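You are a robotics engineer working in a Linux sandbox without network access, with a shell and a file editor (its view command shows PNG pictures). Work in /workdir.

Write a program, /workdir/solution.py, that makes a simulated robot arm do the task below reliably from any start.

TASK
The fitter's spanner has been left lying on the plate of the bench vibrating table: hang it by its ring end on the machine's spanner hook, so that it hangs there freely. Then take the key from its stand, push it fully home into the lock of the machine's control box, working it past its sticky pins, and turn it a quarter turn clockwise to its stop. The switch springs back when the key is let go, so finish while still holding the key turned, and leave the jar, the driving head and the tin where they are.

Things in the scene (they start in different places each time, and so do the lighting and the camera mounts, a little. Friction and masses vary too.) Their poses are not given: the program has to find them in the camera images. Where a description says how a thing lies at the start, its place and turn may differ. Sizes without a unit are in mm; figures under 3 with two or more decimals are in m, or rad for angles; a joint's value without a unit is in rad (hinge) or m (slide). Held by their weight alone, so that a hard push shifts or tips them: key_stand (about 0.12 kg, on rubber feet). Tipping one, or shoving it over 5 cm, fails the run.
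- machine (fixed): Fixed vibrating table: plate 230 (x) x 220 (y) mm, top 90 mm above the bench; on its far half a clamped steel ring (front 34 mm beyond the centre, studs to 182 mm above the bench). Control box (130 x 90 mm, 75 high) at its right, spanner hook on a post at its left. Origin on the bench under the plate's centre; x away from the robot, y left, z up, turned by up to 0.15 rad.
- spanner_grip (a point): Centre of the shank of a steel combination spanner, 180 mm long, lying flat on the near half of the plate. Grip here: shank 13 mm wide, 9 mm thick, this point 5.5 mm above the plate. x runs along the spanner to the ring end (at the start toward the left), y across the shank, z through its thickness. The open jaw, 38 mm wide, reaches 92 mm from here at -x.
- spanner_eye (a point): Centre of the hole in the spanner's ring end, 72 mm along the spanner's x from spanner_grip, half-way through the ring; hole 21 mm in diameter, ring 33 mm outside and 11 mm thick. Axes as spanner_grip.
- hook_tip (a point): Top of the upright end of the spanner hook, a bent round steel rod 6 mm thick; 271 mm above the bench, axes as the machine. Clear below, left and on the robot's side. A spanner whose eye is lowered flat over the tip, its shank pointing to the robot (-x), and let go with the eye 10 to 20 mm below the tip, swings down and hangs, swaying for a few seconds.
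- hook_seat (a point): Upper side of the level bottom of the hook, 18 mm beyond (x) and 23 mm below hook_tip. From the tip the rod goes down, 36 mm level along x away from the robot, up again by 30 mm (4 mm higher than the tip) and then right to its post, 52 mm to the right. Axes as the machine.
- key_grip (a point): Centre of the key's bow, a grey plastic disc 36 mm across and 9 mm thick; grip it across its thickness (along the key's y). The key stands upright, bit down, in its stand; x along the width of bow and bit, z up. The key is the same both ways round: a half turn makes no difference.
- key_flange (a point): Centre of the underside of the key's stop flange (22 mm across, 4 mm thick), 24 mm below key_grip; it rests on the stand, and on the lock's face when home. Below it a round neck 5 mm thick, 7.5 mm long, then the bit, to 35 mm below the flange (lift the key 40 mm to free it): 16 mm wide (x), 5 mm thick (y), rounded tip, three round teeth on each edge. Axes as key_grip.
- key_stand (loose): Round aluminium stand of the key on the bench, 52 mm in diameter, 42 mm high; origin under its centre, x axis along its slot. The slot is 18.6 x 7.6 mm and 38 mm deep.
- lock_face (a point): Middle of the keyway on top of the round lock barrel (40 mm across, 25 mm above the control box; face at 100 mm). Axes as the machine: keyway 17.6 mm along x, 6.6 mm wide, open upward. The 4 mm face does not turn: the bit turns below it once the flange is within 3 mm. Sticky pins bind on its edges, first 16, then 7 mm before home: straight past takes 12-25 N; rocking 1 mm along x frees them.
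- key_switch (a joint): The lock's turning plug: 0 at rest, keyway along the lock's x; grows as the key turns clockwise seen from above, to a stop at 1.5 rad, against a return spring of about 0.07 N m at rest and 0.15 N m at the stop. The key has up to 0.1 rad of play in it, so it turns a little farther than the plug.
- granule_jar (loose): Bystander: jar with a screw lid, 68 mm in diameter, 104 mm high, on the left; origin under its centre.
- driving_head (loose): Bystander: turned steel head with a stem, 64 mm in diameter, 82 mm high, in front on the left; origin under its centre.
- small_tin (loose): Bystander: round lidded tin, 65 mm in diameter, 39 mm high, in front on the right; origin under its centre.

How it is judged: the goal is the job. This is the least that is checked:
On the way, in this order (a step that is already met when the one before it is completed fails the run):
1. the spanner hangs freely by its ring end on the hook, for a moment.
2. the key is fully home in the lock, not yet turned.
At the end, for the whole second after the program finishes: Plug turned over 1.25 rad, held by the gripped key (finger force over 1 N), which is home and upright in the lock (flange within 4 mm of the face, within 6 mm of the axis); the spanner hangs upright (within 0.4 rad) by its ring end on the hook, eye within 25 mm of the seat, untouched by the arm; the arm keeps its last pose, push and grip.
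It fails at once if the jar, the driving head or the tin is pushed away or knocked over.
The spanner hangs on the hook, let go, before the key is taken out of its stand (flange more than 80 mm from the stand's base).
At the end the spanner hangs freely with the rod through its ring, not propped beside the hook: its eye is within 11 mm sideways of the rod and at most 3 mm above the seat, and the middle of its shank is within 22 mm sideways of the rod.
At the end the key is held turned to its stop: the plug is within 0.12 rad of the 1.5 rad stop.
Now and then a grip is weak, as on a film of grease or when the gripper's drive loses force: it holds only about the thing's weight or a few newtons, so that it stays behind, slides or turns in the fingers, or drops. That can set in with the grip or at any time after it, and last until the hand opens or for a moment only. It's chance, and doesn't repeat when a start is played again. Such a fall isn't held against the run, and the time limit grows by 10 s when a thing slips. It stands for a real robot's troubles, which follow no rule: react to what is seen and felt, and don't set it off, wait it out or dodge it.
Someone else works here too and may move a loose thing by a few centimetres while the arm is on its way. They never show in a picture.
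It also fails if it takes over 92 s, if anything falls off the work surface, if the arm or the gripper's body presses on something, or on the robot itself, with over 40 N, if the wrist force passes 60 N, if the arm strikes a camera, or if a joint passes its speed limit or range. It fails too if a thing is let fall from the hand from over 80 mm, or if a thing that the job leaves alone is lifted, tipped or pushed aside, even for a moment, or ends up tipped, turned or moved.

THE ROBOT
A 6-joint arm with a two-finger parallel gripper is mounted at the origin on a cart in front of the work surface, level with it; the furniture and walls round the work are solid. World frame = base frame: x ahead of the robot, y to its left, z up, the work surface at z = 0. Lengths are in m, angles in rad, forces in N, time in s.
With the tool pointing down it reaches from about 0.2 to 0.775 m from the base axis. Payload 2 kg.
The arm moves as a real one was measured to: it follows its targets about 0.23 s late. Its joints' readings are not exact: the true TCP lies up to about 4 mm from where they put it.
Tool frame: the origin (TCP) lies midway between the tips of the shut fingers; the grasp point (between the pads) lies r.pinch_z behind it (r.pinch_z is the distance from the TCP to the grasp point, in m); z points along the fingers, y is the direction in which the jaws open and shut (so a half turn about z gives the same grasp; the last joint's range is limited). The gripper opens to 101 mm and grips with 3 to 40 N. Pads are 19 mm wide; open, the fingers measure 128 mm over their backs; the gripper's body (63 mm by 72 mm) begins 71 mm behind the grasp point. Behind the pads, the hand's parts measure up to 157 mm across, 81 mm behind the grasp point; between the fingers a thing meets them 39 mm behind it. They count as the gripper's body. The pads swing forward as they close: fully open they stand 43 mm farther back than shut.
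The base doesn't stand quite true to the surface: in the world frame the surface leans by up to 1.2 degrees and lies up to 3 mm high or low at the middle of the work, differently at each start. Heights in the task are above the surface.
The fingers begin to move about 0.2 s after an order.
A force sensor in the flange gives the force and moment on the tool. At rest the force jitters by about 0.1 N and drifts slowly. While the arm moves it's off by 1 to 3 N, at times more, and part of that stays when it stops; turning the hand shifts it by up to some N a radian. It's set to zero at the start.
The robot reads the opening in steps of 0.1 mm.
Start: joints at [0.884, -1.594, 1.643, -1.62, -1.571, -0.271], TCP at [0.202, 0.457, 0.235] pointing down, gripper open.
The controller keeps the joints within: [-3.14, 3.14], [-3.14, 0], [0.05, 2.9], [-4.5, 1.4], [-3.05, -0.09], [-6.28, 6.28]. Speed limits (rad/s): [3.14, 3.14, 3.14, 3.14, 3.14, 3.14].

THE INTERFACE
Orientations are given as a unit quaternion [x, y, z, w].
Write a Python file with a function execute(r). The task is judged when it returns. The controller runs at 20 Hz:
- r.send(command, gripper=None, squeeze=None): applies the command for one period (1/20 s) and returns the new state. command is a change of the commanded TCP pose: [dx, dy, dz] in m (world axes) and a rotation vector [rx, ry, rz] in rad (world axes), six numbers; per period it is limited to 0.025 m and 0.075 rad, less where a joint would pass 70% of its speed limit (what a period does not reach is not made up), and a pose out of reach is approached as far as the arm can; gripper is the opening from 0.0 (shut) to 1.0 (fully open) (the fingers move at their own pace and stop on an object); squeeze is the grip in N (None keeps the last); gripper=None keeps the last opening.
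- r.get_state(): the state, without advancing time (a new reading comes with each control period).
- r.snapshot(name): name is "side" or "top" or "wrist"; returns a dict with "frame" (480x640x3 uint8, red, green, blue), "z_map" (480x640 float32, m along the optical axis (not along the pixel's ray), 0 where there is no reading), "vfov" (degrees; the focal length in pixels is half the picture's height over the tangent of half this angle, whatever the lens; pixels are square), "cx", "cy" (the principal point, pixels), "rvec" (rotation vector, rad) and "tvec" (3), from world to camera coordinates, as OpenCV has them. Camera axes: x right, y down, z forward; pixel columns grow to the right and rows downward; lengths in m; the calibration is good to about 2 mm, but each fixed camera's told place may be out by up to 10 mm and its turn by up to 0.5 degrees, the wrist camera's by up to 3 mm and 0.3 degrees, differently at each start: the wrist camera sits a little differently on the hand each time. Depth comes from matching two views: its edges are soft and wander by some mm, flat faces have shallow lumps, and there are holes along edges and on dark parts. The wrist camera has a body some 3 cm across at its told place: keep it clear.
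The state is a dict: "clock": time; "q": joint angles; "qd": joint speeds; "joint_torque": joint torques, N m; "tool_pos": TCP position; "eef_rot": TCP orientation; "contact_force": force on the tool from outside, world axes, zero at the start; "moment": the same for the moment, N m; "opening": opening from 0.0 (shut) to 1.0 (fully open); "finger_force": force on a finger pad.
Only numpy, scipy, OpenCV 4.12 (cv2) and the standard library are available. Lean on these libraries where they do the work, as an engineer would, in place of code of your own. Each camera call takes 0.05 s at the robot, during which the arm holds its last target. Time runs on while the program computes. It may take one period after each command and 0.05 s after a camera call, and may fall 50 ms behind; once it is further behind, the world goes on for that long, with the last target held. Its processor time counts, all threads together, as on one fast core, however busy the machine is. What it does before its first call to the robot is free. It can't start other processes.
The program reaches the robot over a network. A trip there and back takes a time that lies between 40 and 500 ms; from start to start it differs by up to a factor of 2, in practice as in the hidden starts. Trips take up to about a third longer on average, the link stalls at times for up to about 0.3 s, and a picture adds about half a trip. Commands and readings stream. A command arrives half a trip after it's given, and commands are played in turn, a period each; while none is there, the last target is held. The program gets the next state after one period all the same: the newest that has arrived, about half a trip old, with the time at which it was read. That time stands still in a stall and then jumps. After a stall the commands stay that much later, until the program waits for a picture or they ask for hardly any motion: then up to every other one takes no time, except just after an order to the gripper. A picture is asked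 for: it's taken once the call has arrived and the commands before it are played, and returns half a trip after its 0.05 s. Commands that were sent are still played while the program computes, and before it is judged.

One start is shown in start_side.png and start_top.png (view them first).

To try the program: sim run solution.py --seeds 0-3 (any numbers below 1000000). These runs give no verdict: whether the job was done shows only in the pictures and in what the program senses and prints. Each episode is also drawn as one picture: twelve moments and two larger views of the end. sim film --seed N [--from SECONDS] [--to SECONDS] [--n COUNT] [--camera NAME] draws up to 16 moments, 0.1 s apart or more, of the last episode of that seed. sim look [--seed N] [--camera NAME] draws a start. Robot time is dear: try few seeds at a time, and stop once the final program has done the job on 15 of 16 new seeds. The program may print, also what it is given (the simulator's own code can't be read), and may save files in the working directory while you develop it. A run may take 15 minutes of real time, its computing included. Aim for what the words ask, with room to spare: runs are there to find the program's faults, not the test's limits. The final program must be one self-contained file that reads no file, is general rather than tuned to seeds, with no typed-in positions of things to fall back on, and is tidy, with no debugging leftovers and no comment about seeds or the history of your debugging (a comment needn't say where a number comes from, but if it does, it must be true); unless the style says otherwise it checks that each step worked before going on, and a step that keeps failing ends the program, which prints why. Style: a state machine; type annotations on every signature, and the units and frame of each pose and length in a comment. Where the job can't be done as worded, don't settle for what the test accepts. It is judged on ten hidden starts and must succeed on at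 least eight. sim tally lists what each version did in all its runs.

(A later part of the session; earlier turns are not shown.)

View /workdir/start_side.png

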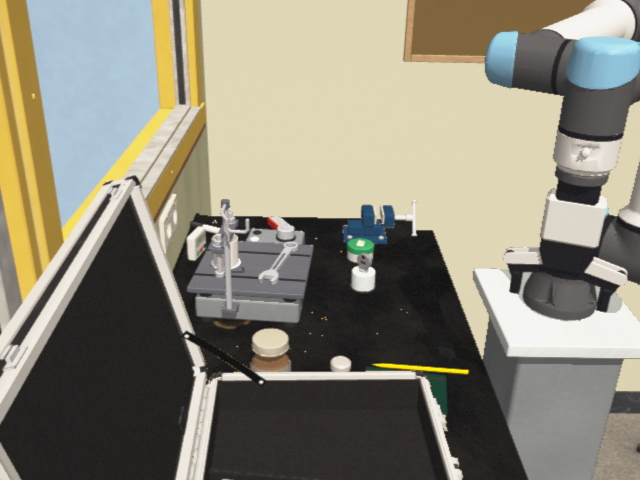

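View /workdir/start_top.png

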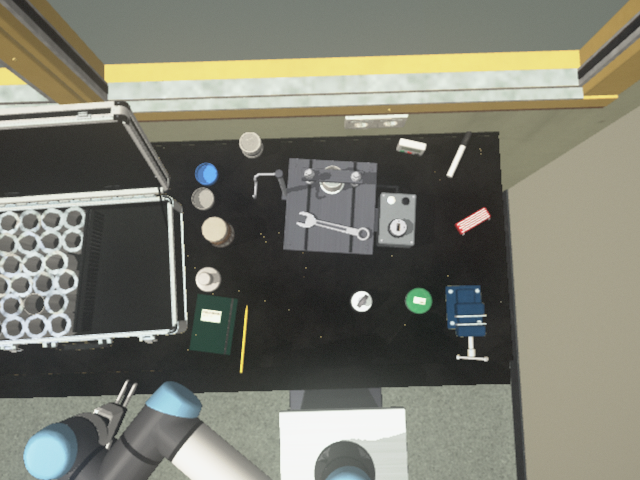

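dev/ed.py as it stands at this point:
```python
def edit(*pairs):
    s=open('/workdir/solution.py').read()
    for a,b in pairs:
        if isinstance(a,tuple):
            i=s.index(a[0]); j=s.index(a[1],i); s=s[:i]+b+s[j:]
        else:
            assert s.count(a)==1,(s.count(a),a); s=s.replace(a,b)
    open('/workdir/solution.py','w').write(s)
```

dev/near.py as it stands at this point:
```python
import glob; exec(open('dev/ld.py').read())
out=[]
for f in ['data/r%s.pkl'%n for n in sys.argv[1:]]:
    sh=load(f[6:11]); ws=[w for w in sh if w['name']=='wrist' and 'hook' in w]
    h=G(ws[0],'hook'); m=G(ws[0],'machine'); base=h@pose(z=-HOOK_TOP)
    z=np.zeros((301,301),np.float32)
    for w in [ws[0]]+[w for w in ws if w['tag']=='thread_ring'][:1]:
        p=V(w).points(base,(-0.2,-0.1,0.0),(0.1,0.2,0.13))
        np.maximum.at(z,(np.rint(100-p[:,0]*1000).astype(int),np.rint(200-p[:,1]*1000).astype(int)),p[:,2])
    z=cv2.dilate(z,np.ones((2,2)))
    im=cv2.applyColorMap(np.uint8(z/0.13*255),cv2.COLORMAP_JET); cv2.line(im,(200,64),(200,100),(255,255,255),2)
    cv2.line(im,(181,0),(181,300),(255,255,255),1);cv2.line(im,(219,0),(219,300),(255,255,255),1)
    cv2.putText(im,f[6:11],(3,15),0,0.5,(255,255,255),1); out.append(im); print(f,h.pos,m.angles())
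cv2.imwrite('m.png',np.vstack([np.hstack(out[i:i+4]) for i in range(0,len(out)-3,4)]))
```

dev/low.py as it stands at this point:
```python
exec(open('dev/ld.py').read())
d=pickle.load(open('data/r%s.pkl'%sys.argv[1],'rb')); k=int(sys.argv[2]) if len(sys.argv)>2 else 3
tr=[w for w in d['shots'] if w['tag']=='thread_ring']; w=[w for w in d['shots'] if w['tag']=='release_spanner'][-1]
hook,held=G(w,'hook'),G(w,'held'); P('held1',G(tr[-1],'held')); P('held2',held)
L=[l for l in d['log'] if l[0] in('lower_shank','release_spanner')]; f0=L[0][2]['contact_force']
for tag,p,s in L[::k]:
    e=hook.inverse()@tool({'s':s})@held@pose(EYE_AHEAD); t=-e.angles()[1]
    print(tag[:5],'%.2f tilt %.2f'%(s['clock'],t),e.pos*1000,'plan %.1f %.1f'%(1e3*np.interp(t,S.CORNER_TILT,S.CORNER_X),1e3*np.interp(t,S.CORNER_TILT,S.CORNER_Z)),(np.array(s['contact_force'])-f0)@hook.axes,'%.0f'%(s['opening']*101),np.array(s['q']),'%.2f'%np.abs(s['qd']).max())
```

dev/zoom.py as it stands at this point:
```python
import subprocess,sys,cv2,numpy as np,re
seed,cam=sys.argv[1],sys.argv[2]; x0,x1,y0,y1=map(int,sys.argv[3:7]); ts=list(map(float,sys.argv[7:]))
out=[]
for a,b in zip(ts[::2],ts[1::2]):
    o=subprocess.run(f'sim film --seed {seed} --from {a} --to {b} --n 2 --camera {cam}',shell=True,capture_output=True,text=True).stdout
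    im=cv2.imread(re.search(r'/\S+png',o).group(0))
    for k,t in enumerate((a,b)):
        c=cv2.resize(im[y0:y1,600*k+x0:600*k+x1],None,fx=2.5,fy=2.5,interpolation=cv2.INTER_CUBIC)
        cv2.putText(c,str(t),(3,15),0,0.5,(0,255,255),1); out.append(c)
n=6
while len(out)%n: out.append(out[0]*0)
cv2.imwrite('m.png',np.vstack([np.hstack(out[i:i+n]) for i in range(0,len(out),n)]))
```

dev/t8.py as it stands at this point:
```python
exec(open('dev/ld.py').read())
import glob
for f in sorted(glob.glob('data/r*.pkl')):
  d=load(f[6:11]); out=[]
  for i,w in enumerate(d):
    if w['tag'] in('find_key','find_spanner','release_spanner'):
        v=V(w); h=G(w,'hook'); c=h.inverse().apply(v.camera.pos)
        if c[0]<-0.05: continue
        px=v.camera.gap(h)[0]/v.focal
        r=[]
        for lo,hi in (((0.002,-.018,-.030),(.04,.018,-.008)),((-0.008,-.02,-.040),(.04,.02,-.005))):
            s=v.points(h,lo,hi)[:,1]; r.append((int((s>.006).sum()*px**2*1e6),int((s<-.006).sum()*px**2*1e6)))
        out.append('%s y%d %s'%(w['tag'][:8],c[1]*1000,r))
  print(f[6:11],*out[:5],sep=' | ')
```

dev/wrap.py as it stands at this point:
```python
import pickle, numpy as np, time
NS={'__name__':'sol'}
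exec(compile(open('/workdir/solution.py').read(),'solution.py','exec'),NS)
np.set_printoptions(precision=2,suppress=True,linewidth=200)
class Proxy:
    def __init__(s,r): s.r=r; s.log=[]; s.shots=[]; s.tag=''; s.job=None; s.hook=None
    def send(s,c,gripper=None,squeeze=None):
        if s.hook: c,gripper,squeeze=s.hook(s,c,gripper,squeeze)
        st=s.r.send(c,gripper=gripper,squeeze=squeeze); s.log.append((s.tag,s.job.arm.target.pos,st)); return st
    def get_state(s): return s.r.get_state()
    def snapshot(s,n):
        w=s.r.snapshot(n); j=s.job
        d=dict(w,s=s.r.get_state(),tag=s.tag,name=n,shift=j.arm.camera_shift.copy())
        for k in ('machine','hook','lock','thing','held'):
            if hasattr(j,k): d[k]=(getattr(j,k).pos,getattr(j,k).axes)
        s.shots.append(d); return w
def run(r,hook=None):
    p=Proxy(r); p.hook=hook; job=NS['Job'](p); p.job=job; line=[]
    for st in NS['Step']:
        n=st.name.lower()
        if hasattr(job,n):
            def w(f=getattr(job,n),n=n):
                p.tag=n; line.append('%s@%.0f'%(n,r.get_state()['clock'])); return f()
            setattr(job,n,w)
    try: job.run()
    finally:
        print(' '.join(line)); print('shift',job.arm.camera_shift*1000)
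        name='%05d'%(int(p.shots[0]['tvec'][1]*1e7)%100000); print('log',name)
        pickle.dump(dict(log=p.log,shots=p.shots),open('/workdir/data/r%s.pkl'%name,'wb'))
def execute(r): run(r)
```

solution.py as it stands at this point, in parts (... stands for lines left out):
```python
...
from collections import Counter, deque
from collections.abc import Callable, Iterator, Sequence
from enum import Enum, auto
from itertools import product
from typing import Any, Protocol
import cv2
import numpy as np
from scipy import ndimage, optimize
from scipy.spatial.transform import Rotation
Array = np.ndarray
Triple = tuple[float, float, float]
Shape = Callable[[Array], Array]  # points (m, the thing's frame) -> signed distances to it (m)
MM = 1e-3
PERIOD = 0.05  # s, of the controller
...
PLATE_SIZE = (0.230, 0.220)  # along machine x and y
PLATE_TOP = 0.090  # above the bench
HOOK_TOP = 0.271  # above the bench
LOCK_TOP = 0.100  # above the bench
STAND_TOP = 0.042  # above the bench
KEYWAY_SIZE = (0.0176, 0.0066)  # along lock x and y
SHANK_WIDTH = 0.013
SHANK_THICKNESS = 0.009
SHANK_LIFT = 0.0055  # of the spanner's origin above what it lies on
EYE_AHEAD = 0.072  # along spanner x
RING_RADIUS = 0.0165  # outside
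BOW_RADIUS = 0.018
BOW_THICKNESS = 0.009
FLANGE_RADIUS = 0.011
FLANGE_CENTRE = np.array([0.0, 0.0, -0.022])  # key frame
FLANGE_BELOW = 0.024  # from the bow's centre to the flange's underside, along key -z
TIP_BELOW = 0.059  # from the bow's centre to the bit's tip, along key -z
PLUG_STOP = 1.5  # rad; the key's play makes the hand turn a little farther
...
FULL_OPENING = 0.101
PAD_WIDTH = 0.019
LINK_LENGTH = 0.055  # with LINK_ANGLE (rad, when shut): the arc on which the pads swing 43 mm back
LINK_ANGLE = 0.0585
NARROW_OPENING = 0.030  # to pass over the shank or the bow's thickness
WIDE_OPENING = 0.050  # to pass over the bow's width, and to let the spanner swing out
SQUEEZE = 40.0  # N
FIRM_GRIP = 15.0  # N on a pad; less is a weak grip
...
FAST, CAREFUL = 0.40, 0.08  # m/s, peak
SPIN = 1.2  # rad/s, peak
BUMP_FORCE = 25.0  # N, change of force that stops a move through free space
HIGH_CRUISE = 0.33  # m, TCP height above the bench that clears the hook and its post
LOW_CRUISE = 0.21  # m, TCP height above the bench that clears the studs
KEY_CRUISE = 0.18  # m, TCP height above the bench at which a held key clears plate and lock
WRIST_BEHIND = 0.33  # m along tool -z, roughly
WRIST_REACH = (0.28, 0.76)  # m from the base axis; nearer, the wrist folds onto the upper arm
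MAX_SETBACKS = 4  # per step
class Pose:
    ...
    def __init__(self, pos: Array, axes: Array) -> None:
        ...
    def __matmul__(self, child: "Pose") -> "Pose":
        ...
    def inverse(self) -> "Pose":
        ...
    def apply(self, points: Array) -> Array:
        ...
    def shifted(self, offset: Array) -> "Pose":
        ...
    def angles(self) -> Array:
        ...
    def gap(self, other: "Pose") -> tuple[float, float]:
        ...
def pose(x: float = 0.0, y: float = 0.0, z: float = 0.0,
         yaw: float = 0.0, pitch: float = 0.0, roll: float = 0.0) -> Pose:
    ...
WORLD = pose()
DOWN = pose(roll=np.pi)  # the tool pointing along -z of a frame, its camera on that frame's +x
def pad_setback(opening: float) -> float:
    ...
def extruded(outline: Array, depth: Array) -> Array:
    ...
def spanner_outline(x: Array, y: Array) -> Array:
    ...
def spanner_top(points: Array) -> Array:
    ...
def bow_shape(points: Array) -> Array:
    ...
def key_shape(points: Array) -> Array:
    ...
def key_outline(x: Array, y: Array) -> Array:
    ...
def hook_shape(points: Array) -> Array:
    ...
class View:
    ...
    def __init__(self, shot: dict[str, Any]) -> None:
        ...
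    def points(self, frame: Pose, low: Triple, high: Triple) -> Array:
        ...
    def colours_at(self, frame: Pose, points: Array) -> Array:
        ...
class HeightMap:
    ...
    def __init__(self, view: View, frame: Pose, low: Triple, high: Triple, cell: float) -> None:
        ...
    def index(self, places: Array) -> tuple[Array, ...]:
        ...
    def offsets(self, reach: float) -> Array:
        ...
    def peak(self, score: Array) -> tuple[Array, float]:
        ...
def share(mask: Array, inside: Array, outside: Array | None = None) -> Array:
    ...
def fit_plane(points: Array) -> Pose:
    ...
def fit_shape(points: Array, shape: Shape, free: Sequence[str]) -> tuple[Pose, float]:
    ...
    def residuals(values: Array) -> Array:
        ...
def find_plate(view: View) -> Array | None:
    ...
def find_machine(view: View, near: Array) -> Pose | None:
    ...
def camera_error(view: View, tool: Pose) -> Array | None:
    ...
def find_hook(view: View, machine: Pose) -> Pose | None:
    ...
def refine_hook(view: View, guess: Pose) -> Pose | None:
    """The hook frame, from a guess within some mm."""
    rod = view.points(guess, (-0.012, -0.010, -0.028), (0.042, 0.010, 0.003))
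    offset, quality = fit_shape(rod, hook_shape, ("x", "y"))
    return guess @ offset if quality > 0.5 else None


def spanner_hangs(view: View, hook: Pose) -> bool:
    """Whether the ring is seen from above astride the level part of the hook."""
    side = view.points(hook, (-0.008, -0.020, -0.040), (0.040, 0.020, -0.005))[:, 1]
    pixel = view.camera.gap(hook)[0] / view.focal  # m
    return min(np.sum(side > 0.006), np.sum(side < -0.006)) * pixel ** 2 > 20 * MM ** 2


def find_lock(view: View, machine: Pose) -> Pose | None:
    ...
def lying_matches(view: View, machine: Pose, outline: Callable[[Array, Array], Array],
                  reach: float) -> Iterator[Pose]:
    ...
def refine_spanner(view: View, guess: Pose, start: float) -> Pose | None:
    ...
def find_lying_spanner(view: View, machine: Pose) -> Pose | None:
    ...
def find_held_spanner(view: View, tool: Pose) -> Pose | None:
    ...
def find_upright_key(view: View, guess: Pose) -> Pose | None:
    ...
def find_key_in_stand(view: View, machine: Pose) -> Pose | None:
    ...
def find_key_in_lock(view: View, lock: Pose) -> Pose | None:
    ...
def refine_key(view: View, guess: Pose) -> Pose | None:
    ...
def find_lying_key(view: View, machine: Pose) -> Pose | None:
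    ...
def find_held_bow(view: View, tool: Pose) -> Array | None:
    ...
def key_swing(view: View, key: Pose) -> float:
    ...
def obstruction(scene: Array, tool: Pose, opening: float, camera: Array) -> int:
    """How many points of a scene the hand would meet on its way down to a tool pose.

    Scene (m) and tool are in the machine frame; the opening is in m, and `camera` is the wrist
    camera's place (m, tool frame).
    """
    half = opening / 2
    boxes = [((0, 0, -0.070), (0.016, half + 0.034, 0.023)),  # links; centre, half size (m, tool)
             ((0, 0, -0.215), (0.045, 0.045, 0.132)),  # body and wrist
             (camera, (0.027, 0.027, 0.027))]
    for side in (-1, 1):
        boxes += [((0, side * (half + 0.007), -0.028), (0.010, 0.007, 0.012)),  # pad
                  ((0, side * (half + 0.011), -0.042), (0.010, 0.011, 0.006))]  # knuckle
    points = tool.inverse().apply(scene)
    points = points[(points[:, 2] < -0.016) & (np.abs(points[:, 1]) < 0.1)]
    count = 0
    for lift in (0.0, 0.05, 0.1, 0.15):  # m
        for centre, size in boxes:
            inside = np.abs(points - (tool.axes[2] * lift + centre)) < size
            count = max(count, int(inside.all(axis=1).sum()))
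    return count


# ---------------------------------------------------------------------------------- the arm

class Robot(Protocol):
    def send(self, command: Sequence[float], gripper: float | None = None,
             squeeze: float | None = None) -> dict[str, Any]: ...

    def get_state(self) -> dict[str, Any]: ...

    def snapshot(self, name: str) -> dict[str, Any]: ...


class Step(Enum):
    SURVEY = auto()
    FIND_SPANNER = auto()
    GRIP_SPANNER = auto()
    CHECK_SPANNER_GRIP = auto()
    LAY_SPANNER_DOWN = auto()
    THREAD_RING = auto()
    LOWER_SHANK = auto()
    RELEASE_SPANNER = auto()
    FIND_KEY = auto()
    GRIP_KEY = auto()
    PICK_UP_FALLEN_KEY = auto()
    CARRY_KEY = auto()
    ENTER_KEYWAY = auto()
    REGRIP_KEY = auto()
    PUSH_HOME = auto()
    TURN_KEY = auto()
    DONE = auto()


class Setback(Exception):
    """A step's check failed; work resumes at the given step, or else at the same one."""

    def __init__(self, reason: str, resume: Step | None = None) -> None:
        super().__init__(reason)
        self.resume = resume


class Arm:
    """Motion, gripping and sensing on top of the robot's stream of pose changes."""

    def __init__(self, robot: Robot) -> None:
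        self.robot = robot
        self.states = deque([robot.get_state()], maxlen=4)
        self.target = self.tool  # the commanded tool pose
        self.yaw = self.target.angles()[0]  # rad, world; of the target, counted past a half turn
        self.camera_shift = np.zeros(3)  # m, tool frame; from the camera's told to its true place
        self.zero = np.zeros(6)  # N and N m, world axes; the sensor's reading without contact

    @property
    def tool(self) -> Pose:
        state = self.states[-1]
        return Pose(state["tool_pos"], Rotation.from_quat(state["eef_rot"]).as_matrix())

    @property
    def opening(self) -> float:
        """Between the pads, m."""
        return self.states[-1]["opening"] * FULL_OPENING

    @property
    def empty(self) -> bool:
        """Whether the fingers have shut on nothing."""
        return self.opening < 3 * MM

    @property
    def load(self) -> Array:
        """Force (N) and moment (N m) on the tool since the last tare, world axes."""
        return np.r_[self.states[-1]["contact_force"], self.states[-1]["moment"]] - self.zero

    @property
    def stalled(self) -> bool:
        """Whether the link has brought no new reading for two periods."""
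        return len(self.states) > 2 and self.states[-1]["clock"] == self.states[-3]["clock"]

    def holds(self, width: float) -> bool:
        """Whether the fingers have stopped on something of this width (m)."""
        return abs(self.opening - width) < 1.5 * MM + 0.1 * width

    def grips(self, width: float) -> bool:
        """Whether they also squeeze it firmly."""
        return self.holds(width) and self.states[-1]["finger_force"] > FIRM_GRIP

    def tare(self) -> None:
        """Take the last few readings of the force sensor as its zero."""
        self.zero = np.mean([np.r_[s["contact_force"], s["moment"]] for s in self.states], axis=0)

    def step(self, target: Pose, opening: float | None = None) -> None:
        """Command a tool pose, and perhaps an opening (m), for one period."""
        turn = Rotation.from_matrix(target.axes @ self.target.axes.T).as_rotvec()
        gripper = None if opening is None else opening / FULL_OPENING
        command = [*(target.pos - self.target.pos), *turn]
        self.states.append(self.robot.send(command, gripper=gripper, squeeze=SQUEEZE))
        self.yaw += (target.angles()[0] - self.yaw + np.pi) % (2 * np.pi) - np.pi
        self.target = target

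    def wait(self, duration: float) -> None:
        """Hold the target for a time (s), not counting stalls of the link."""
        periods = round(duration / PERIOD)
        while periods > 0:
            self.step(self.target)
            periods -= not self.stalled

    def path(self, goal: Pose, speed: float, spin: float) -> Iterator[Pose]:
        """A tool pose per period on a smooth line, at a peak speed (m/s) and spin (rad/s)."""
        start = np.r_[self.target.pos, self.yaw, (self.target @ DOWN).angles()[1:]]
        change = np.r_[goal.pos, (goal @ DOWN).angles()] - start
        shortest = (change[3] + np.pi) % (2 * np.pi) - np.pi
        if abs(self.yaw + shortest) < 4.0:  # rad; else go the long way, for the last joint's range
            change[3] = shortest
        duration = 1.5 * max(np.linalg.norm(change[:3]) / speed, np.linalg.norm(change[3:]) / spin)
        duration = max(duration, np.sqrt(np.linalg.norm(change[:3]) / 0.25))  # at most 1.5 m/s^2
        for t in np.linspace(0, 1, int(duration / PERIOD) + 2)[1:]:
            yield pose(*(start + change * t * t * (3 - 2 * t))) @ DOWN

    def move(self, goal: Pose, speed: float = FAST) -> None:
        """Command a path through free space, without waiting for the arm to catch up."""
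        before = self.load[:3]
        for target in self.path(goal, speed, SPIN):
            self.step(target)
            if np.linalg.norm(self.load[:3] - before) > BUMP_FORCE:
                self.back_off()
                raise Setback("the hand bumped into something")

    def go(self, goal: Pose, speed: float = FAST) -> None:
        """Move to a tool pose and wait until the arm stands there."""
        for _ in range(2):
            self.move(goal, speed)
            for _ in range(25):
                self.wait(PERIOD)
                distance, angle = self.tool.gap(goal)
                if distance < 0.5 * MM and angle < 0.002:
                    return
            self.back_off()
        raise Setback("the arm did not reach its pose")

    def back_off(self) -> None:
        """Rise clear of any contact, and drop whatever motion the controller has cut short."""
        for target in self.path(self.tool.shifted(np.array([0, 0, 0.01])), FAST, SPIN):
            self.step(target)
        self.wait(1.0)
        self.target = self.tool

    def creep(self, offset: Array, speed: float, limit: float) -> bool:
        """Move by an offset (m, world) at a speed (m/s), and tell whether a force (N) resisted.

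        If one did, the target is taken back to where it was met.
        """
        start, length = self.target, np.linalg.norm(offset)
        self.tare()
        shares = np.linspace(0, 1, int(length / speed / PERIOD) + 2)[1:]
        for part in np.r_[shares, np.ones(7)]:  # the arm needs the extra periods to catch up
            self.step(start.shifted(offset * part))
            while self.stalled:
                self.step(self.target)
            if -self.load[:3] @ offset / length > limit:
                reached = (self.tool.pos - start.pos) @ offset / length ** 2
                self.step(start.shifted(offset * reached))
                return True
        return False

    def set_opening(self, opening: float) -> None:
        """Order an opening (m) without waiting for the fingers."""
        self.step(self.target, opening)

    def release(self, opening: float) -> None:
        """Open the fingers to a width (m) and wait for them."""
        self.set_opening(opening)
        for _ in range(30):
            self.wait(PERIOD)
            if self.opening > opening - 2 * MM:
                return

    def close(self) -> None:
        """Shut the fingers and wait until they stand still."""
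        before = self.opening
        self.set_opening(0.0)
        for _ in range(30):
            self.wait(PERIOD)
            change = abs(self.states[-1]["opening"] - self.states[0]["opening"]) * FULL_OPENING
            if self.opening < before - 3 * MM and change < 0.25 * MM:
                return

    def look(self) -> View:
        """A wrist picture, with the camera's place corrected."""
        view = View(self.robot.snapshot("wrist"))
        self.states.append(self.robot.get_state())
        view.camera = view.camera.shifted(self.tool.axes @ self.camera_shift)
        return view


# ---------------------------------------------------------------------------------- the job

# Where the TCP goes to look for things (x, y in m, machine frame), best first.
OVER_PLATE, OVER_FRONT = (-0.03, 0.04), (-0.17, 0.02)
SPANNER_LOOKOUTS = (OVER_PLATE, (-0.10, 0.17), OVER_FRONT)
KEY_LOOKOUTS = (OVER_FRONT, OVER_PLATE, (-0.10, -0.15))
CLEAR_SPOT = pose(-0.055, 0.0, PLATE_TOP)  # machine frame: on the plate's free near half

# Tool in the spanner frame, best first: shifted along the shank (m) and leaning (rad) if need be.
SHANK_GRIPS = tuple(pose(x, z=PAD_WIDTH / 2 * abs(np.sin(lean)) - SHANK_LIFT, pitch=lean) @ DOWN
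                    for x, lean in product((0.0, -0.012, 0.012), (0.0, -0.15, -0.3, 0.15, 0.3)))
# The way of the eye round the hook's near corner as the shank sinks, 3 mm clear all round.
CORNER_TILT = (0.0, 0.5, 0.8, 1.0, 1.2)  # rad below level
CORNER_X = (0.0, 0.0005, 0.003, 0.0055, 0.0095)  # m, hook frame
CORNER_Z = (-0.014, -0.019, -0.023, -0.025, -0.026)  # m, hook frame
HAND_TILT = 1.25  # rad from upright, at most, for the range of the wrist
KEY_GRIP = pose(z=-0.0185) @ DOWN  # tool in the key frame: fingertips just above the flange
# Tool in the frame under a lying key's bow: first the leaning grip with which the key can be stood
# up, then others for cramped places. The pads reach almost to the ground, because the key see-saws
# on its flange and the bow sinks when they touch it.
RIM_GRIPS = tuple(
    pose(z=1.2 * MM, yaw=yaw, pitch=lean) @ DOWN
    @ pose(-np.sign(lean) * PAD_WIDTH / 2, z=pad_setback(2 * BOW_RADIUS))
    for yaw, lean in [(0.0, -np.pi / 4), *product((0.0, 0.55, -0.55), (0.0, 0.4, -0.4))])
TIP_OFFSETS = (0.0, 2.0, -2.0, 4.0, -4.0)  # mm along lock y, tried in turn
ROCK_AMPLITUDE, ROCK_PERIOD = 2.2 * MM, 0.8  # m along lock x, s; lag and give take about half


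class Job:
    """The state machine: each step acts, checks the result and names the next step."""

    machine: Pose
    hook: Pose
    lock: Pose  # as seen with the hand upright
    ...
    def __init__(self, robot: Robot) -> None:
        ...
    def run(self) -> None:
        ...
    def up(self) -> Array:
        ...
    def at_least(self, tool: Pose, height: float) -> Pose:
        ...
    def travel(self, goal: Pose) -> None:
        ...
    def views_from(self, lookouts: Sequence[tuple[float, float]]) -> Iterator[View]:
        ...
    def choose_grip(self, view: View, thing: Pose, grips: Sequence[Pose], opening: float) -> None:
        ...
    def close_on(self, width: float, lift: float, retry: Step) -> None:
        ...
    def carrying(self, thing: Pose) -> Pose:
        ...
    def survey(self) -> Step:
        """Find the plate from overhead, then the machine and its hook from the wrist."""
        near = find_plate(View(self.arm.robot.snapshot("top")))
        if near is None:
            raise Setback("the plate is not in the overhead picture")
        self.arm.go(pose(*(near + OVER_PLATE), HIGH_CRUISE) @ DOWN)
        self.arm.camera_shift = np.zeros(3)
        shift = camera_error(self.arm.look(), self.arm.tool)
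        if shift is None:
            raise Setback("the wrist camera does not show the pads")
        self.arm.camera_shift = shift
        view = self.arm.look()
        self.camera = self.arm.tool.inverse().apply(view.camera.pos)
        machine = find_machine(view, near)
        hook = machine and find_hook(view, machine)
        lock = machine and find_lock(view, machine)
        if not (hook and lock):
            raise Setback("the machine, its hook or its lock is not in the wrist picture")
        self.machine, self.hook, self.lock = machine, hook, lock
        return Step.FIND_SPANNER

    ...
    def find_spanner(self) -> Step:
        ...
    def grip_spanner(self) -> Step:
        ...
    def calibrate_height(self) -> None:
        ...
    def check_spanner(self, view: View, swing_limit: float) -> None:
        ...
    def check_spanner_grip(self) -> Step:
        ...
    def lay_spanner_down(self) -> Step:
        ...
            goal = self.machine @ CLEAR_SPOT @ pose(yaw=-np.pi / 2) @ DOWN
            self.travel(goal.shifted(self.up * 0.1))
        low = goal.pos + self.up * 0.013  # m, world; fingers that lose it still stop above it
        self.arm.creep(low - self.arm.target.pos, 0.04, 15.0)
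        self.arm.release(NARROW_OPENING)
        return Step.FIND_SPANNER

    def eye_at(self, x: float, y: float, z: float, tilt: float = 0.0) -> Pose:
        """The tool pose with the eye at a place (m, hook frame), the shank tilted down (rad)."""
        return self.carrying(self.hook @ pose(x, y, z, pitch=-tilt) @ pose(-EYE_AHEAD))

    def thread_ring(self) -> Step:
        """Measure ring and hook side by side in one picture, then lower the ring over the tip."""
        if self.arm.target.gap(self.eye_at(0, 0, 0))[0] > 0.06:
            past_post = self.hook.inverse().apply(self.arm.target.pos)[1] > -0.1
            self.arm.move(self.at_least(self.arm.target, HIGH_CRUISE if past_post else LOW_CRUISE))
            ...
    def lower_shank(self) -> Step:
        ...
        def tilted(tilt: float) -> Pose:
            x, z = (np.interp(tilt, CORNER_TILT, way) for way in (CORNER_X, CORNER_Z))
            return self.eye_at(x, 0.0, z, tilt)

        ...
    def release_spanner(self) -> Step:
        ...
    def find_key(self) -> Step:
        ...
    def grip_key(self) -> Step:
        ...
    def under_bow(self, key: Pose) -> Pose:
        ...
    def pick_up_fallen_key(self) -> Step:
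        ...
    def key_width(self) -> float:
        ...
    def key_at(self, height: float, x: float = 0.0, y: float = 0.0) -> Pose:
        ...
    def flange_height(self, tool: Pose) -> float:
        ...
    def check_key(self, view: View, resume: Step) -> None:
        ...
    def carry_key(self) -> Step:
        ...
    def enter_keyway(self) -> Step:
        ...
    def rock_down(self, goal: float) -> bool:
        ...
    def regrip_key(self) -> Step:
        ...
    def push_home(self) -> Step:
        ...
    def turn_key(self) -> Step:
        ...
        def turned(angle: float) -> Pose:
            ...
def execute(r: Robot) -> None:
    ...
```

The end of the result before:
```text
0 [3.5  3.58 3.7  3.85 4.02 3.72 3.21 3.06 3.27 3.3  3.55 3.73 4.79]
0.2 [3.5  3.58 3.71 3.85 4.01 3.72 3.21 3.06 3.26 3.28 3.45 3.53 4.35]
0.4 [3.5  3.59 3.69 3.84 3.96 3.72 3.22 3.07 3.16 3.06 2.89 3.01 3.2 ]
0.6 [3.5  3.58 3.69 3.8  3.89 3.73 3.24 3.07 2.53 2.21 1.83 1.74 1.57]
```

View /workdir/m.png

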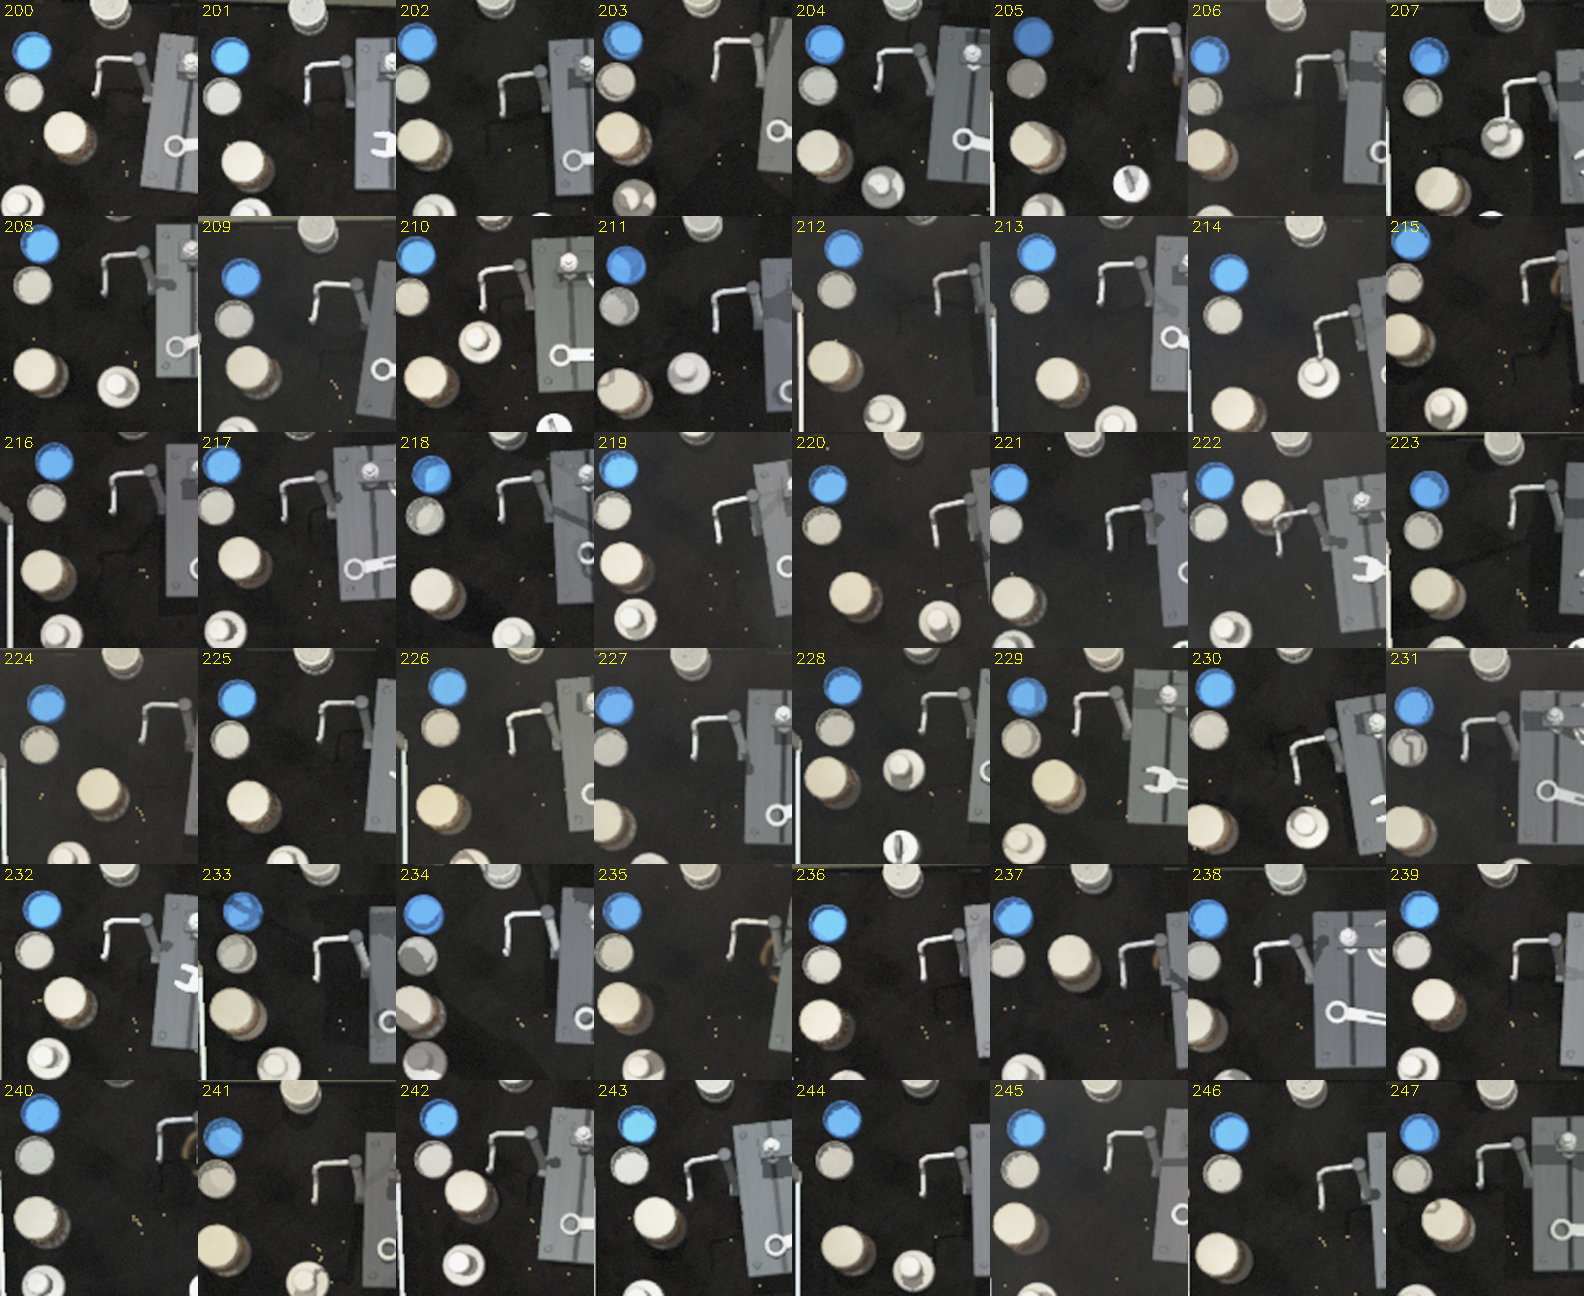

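```bash
cd /workdir && python3 - <<'E'
import sys; sys.path.insert(0,'dev')
from ed import edit
edit(
('''def spanner_hangs(''','''def clear_heading(view: View, hook: Pose) -> float:
    """The yaw (rad, hook frame) along which the spanner's jaw has the most room to sway."""
    def crowd(yaw: float) -> int:
        lane = hook @ pose(0.01, yaw=yaw)
        return len(view.points(lane, (-0.08, -0.024, -0.195), (0.06, 0.024, -0.12))) // 10

    return min((0.0, 0.2, -0.2, 0.4), key=crowd)


def spanner_hangs('''),
('''    hook: Pose
    lock: Pose''','''    hook: Pose
    heading: float  # rad, hook frame: the spanner's yaw when it is let go
    lock: Pose'''),
('''        self.machine, self.hook, self.lock = machine, hook, lock
''','''        self.machine, self.hook, self.lock = machine, hook, lock
        self.heading = clear_heading(view, hook)
'''),
('''    def eye_at(self, x: float, y: float, z: float, tilt: float = 0.0) -> Pose:
        """The tool pose with the eye at a place (m, hook frame), the shank tilted down (rad)."""
        return self.carrying(self.hook @ pose(x, y, z, pitch=-tilt) @ pose(-EYE_AHEAD))
''','''    def eye_at(self, x: float, y: float, z: float, yaw: float = 0.0, tilt: float = 0.0) -> Pose:
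        """The tool pose for a place (m), yaw and downward tilt (rad) of the eye, hook frame."""
        return self.carrying(self.hook @ pose(x, y, z, yaw, -tilt) @ pose(-EYE_AHEAD))
'''),
("return self.eye_at(x, 0.0, z, tilt)","return self.eye_at(x, 0.0, z, self.heading * max(tilt, 0) / CORNER_TILT[-1], tilt)"),
)
E
sed -i "s/print('shift',job.arm.camera_shift\*1000)/print('heading',job.heading)/" dev/wrap.py
python3 - <<'E'
import glob; exec(open('dev/ld.py').read())
for f in sorted(glob.glob('data/r*.pkl')):
    sh=load(f[6:11]); w=[w for w in sh if w['tag']=='survey'][-1]; h=G([w for w in sh if 'hook' in w][0],'hook')
    print(f,S.clear_heading(V(w),h),[len(V(w).points(h@pose(.01,yaw=y),(-0.08,-0.024,-0.195),(0.06,0.024,-0.12))) for y in (0,.2,-.2,.4)])
E
```

```text
data/r01134.pkl 0.0 [0, 0, 0, 0]
data/r17952.pkl 0.0 [0, 0, 2, 0]
data/r25296.pkl 0.0 [40, 50, 49, 72]
data/r29528.pkl 0.0 [0, 0, 372, 0]
data/r44804.pkl 0.0 [1, 0, 365, 0]
data/r66737.pkl 0.0 [0, 0, 0, 0]
data/r66931.pkl 0.0 [0, 0, 0, 0]
data/r70397.pkl 0.0 [0, 0, 0, 0]
data/r75106.pkl 0.4 [186, 131, 255, 98]
data/r77366.pkl 0.0 [0, 0, 0, 0]
data/r85237.pkl 0.0 [0, 0, 0, 0]
data/r93051.pkl 0.0 [0, 0, 0, 0]
data/r93254.pkl 0.0 [0, 0, 0, 0]
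data/r95607.pkl 0.0 [0, 0, 0, 0]
data/r96385.pkl 0.2 [244, 226, 272, 220]
```

```bash
cd /workdir && for s in 222 242 207; do sim run dev/wrap.py --seeds $s; done; sim tally | tail -3
```

```text
seed 222: ran (51.73 s, 0.32 s of it while the program computed)
  peaks (forces smoothed over 0.04 s; joint_speed as a share of its limit): {'wrist_N': 13.6, 'joint_speed': 0.46}
  printed:
    Done: the spanner hangs on the hook and the key is held at its stop.
    survey@0 find_spanner@3 grip_spanner@4 check_spanner_grip@12 thread_ring@13 lower_shank@19 release_spanner@23 find_key@27 grip_key@29 carry_key@33 enter_keyway@36 push_home@39 turn_key@45
    heading 0.0
    log 32493
seed 222 drawn, picture: /workdir/pics/film_46_222.png
1 run
seed 242: ran (55.69 s, 0.32 s of it while the program computed)
  peaks (forces smoothed over 0.04 s; joint_speed as a share of its limit): {'wrist_N': 15.67, 'joint_speed': 0.46}
  printed:
    12.8 s, GRIP_SPANNER: the grip is weak
    Done: the spanner hangs on the hook and the key is held at its stop.
    survey@0 find_spanner@3 grip_spanner@5 grip_spanner@13 check_spanner_grip@16 thread_ring@17 lower_shank@23 release_spanner@26 find_key@30 grip_key@32 carry_key@37 enter_keyway@40 push_home@43 turn_key@49
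    heading 0.2
    log 01994
seed 242 drawn, picture: /workdir/pics/film_47_242.png
1 run
seed 207: ran (51.33 s, 0.31 s of it while the program computed)
  peaks (forces smoothed over 0.04 s; joint_speed as a share of its limit): {'wrist_N': 14.74, 'joint_speed': 0.43}
  printed:
    Done: the spanner hangs on the hook and the key is held at its stop.
    survey@0 find_spanner@3 grip_spanner@5 check_spanner_grip@11 thread_ring@12 lower_shank@18 release_spanner@21 find_key@25 grip_key@27 carry_key@33 enter_keyway@36 push_home@39 turn_key@45
    heading -0.2
    log 55414
seed 207 drawn, picture: /workdir/pics/film_48_207.png
1 run
version 14, dev/wrap.py: 3 runs, on seeds 200,210,214; peak wrist force 15 N, highest fall 2 mm, largest shift of a thing to be left alone 1 mm
version 15, dev/wrap.py: 3 runs, on seeds 207,222,242; peak wrist force 16 N, highest fall 2 mm, largest shift of a thing to be left alone 0 mm
The program as it stands hasn't run.
```

```bash
cd /workdir && python3 dev/near.py 32493 01994 55414 96385; cp m.png m1.png; python3 dev/low.py 01994 6 | cut -c1-90 | sed -n 3,16p; python3 dev/low.py 55414 6 | cut -c1-90 | sed -n 3,16p; python3 dev/zoom.py 222 side 190 300 190 370 22.6 23.1 23.3 23.6 26 51; cp m.png m2.png;  python3 dev/zoom.py 242 side 190 300 190 370 26.0 26.5 26.7 27 30 55; cp m.png m3.png; python3 -c "
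import cv2,numpy as np
a=[cv2.imread(f'm{i}.png') for i in (1,2,3)]; W=a[1].shape[1]
a[0]=cv2.copyMakeBorder(a[0],0,0,0,W-a[0].shape[1],0); cv2.imwrite('m.png',np.vstack(a))"
```

View /workdir/m.png

```text
data/r32493.pkl [0.61 0.21 0.27] [ 0.11  0.01 -0.01]
data/r01994.pkl [0.63 0.23 0.27] [-0.11 -0.02  0.  ]
data/r55414.pkl [0.62 0.19 0.27] [0.01 0.01 0.  ]
data/r96385.pkl [0.59 0.17 0.27] [ 0.11 -0.01  0.01]
lower 23.10 tilt 0.00 [ -0.17  -0.33 -13.73] plan 0.0 -14.0 [0. 0. 0.] 13 [ 0.18 -1.36  1.
lower 23.40 tilt 0.00 [ -0.08  -0.16 -14.07] plan 0.0 -14.0 [-0.41  0.37 -0.27] 13 [ 0.18 
lower 23.70 tilt 0.03 [  0.11  -0.03 -14.54] plan 0.0 -14.3 [-0.26 -0.2  -0.24] 13 [ 0.18 
lower 24.00 tilt 0.11 [  0.41   0.07 -15.47] plan 0.1 -15.1 [-0.06 -0.2   0.51] 13 [ 0.19 
lower 24.30 tilt 0.24 [  0.96   0.23 -16.94] plan 0.2 -16.4 [-0.56  0.07  0.8 ] 13 [ 0.21 
lower 24.60 tilt 0.40 [  1.64   0.46 -18.86] plan 0.4 -18.0 [-0.29 -0.82  0.91] 13 [ 0.22 
lower 24.90 tilt 0.58 [  3.01   0.71 -21.29] plan 1.1 -20.0 [-0.58  0.66  2.47] 13 [ 0.23 
lower 25.20 tilt 0.76 [  4.81   0.8  -23.88] plan 2.6 -22.4 [ 0.26 -0.72  1.44] 13 [ 0.23 
lower 25.50 tilt 0.92 [  6.53   0.74 -25.55] plan 4.5 -24.2 [0.61 0.85 1.83] 13 [ 0.22 -1.
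lower 25.80 tilt 1.06 [  8.15   0.47 -26.19] plan 6.7 -25.3 [-0.76  0.94  2.51] 13 [ 0.21 
lower 26.10 tilt 1.16 [  9.3    0.19 -26.39] plan 8.6 -25.8 [-0.36  0.75  2.01] 13 [ 0.2  
relea 26.40 tilt 1.19 [  9.51   0.01 -26.47] plan 9.4 -26.0 [-0.07  0.51  2.37] 13 [ 0.19 
relea 26.70 tilt 1.20 [  9.5    0.   -26.07] plan 9.5 -26.0 [-0.23  0.11  4.22] 25 [ 0.19 
relea 27.00 tilt 1.20 [  9.5    0.   -26.01] plan 9.5 -26.0 [-0.39 -0.09  4.03] 50 [ 0.19 
lower 18.01 tilt -0.00 [ -0.25  -0.17 -13.86] plan 0.0 -14.0 [0. 0. 0.] 13 [ 0.09 -1.38  1
lower 18.31 tilt -0.00 [ -0.1   -0.09 -14.1 ] plan 0.0 -14.0 [-0.05  0.37 -0.39] 13 [ 0.09
lower 18.61 tilt 0.03 [  0.14  -0.04 -14.54] plan 0.0 -14.3 [-0.33  0.67  0.03] 13 [ 0.1  
lower 18.91 tilt 0.12 [  0.5   -0.   -15.52] plan 0.1 -15.2 [-0.97 -0.55 -0.52] 13 [ 0.1  
lower 19.21 tilt 0.26 [  1.05   0.05 -17.08] plan 0.3 -16.6 [-0.89 -0.69 -0.99] 13 [ 0.12 
lower 19.51 tilt 0.42 [  1.74   0.14 -19.05] plan 0.4 -18.2 [-1.94  1.08  0.44] 13 [ 0.15 
lower 19.81 tilt 0.60 [  3.27   0.28 -21.51] plan 1.3 -20.3 [-2.08  0.15 -0.2 ] 13 [ 0.19 
lower 20.11 tilt 0.78 [  5.12   0.43 -23.84] plan 2.8 -22.7 [-2.58  0.27 -1.44] 13 [ 0.23 
lower 20.41 tilt 0.94 [  6.85   0.48 -25.23] plan 4.8 -24.4 [-2.22  0.22 -2.27] 13 [ 0.28 
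lower 20.71 tilt 1.08 [  8.44   0.38 -25.77] plan 7.0 -25.4 [-4.09  0.48 -2.5 ] 13 [ 0.31 
lower 21.01 tilt 1.16 [  9.39   0.2  -26.21] plan 8.8 -25.8 [-3.43  1.13 -2.71] 13 [ 0.33 
relea 21.31 tilt 1.20 [  9.52   0.06 -26.38] plan 9.4 -26.0 [-3.22  0.49 -2.33] 13 [ 0.33 
relea 21.61 tilt 1.20 [  9.5    0.01 -26.03] plan 9.5 -26.0 [-3.67  0.49 -0.81] 30 [ 0.34 
relea 21.91 tilt 1.20 [  9.5   0.  -26. ] plan 9.5 -26.0 [-3.53  0.78 -0.88] 50 [ 0.34 -1.
```

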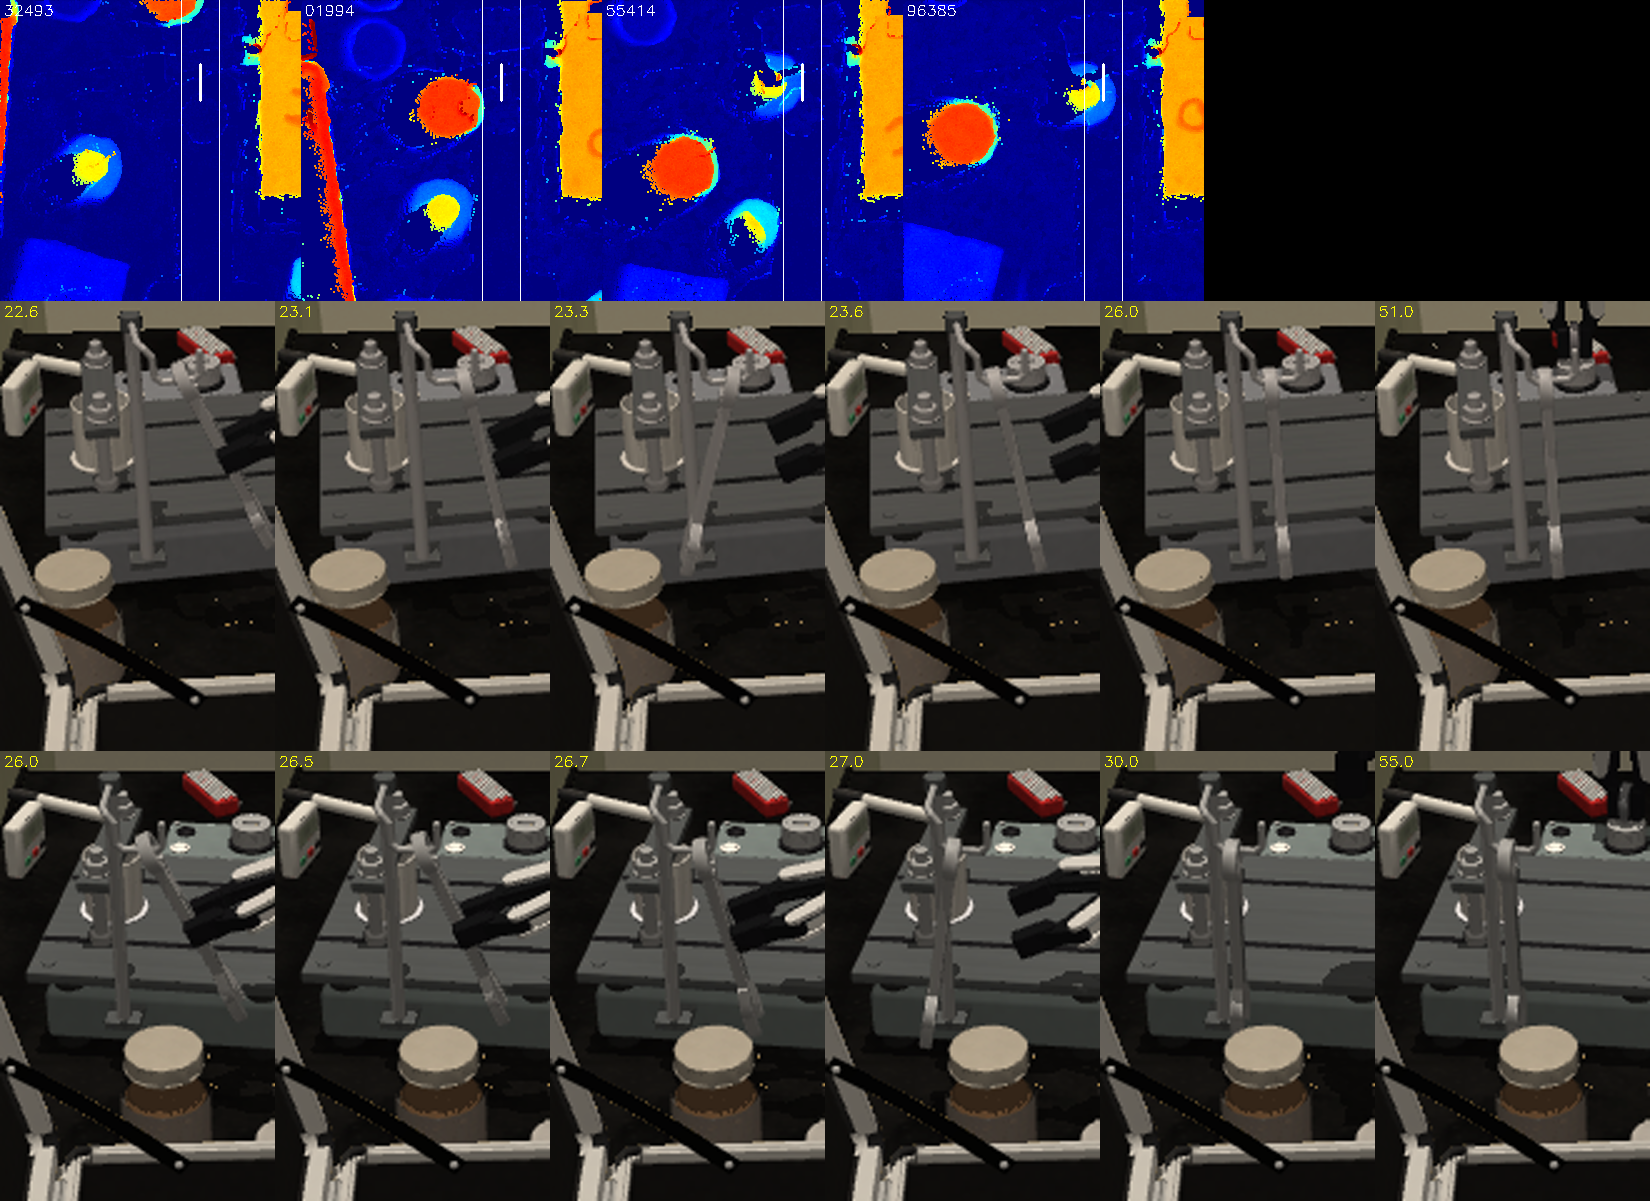

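```bash
cd /workdir && awk 'length>100{print FILENAME": "FNR}' solution.py; python3 -m pyflakes solution.py 2>&1 | head; diff dev/v13.py solution.py; sim run solution.py --seeds 300-303; sim tally | tail -1
```

```text
328a329,337
> def clear_heading(view: View, hook: Pose) -> float:
>     """The yaw (rad, hook frame) along which the spanner's jaw has the most room to sway."""
>     def crowd(yaw: float) -> int:
>         lane = hook @ pose(0.01, yaw=yaw)
>         return len(view.points(lane, (-0.08, -0.024, -0.195), (0.06, 0.024, -0.12))) // 10
> 
>     return min((0.0, 0.2, -0.2, 0.4), key=crowd)
> 
> 
550a560
>     LOWER_SHANK = auto()
733a744,748
> # The way of the eye round the hook's near corner as the shank sinks, 3 mm clear all round.
> CORNER_TILT = (0.0, 0.5, 0.8, 1.0, 1.2)  # rad below level
> CORNER_X = (0.0, 0.0005, 0.003, 0.0055, 0.0095)  # m, hook frame
> CORNER_Z = (-0.014, -0.019, -0.023, -0.025, -0.026)  # m, hook frame
> HAND_TILT = 1.25  # rad from upright, at most, for the range of the wrist
750a766
>     heading: float  # rad, hook frame: the spanner's yaw when it is let go
860a877
>         self.heading = clear_heading(view, hook)
933,935c950,952
<     def eye_at(self, x: float, y: float, z: float) -> Pose:
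<         """The tool pose that holds the spanner level, its eye at a place (m, hook frame)."""
<         return self.carrying(self.hook @ pose(x - EYE_AHEAD, y, z))
---
>     def eye_at(self, x: float, y: float, z: float, yaw: float = 0.0, tilt: float = 0.0) -> Pose:
>         """The tool pose for a place (m), yaw and downward tilt (rad) of the eye, hook frame."""
>         return self.carrying(self.hook @ pose(x, y, z, yaw, -tilt) @ pose(-EYE_AHEAD))
960a978,1000
>         return Step.LOWER_SHANK
> 
>     def lower_shank(self) -> Step:
>         """Ease the ring round the hook's corner until the spanner is nearly plumb.
> 
>         Let go while level, it would swing wide enough to strike the jar or the driving head.
>         """
>         def tilted(tilt: float) -> Pose:
>             x, z = (np.interp(tilt, CORNER_TILT, way) for way in (CORNER_X, CORNER_Z))
>             return self.eye_at(x, 0.0, z, self.heading * max(tilt, 0) / CORNER_TILT[-1], tilt)
> 
>         tool = self.hook.inverse() @ self.arm.target
>         start, hand = -(tool @ self.held).angles()[1], -(tool @ DOWN).angles()[1]  # rad of tilt
>         end = min(CORNER_TILT[-1], start + HAND_TILT - hand)
>         self.arm.tare()
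>         self.arm.move(tilted(start), CAREFUL)
>         for t in np.linspace(0, 1, 60)[1:]:
>             if np.linalg.norm(self.arm.load[:3]) > 15.0:
>                 raise Setback("the ring binds on the hook", Step.RELEASE_SPANNER)
>             if not self.arm.holds(SHANK_WIDTH):
>                 raise Setback("the spanner has slipped from the fingers", Step.RELEASE_SPANNER)
>             self.arm.step(tilted(start + (end - start) * t * t * (3 - 2 * t)))
>         self.arm.wait(0.2)
964c1004
<         """Let the spanner swing down, and see that its ring stays on the hook."""
---
>         """Let go, and see from above that the ring stays on the hook."""
966c1006
<         self.arm.go(self.at_least(self.arm.target, HOOK_TOP + 0.035))
---
>         self.arm.go(self.hook @ pose(-EYE_AHEAD, 0.0, 0.035) @ DOWN, CAREFUL)
seed 300: ran (53.23 s, 0.24 s of it while the program computed)
  peaks (forces smoothed over 0.04 s; joint_speed as a share of its limit): {'wrist_N': 16.1, 'joint_speed': 0.44}
  printed:
    Done: the spanner hangs on the hook and the key is held at its stop.
seed 301: ran (52.98 s, 0.23 s of it while the program computed)
  peaks (forces smoothed over 0.04 s; joint_speed as a share of its limit): {'wrist_N': 15.62, 'joint_speed': 0.45}
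  printed:
    Done: the spanner hangs on the hook and the key is held at its stop.
seed 302: ran (53.65 s, 0.24 s of it while the program computed)
  peaks (forces smoothed over 0.04 s; joint_speed as a share of its limit): {'wrist_N': 16.24, 'joint_speed': 0.45}
  printed:
    Done: the spanner hangs on the hook and the key is held at its stop.
seed 303: ran (51.9 s, 0.23 s of it while the program computed)
  peaks (forces smoothed over 0.04 s; joint_speed as a share of its limit): {'wrist_N': 14.74, 'joint_speed': 0.45}
  printed:
    Done: the spanner hangs on the hook and the key is held at its stop.
seed 300 drawn, picture: /workdir/pics/film_52_300.png
seed 301 drawn, picture: /workdir/pics/film_52_301.png
seed 302 drawn, picture: /workdir/pics/film_52_302.png
seed 303 drawn, picture: /workdir/pics/film_52_303.png
4 run
version 16, solution.py as it stands: 4 runs, on seeds 300-303; peak wrist force 16 N, highest fall 2 mm, largest shift of a thing to be left alone 0 mm
```

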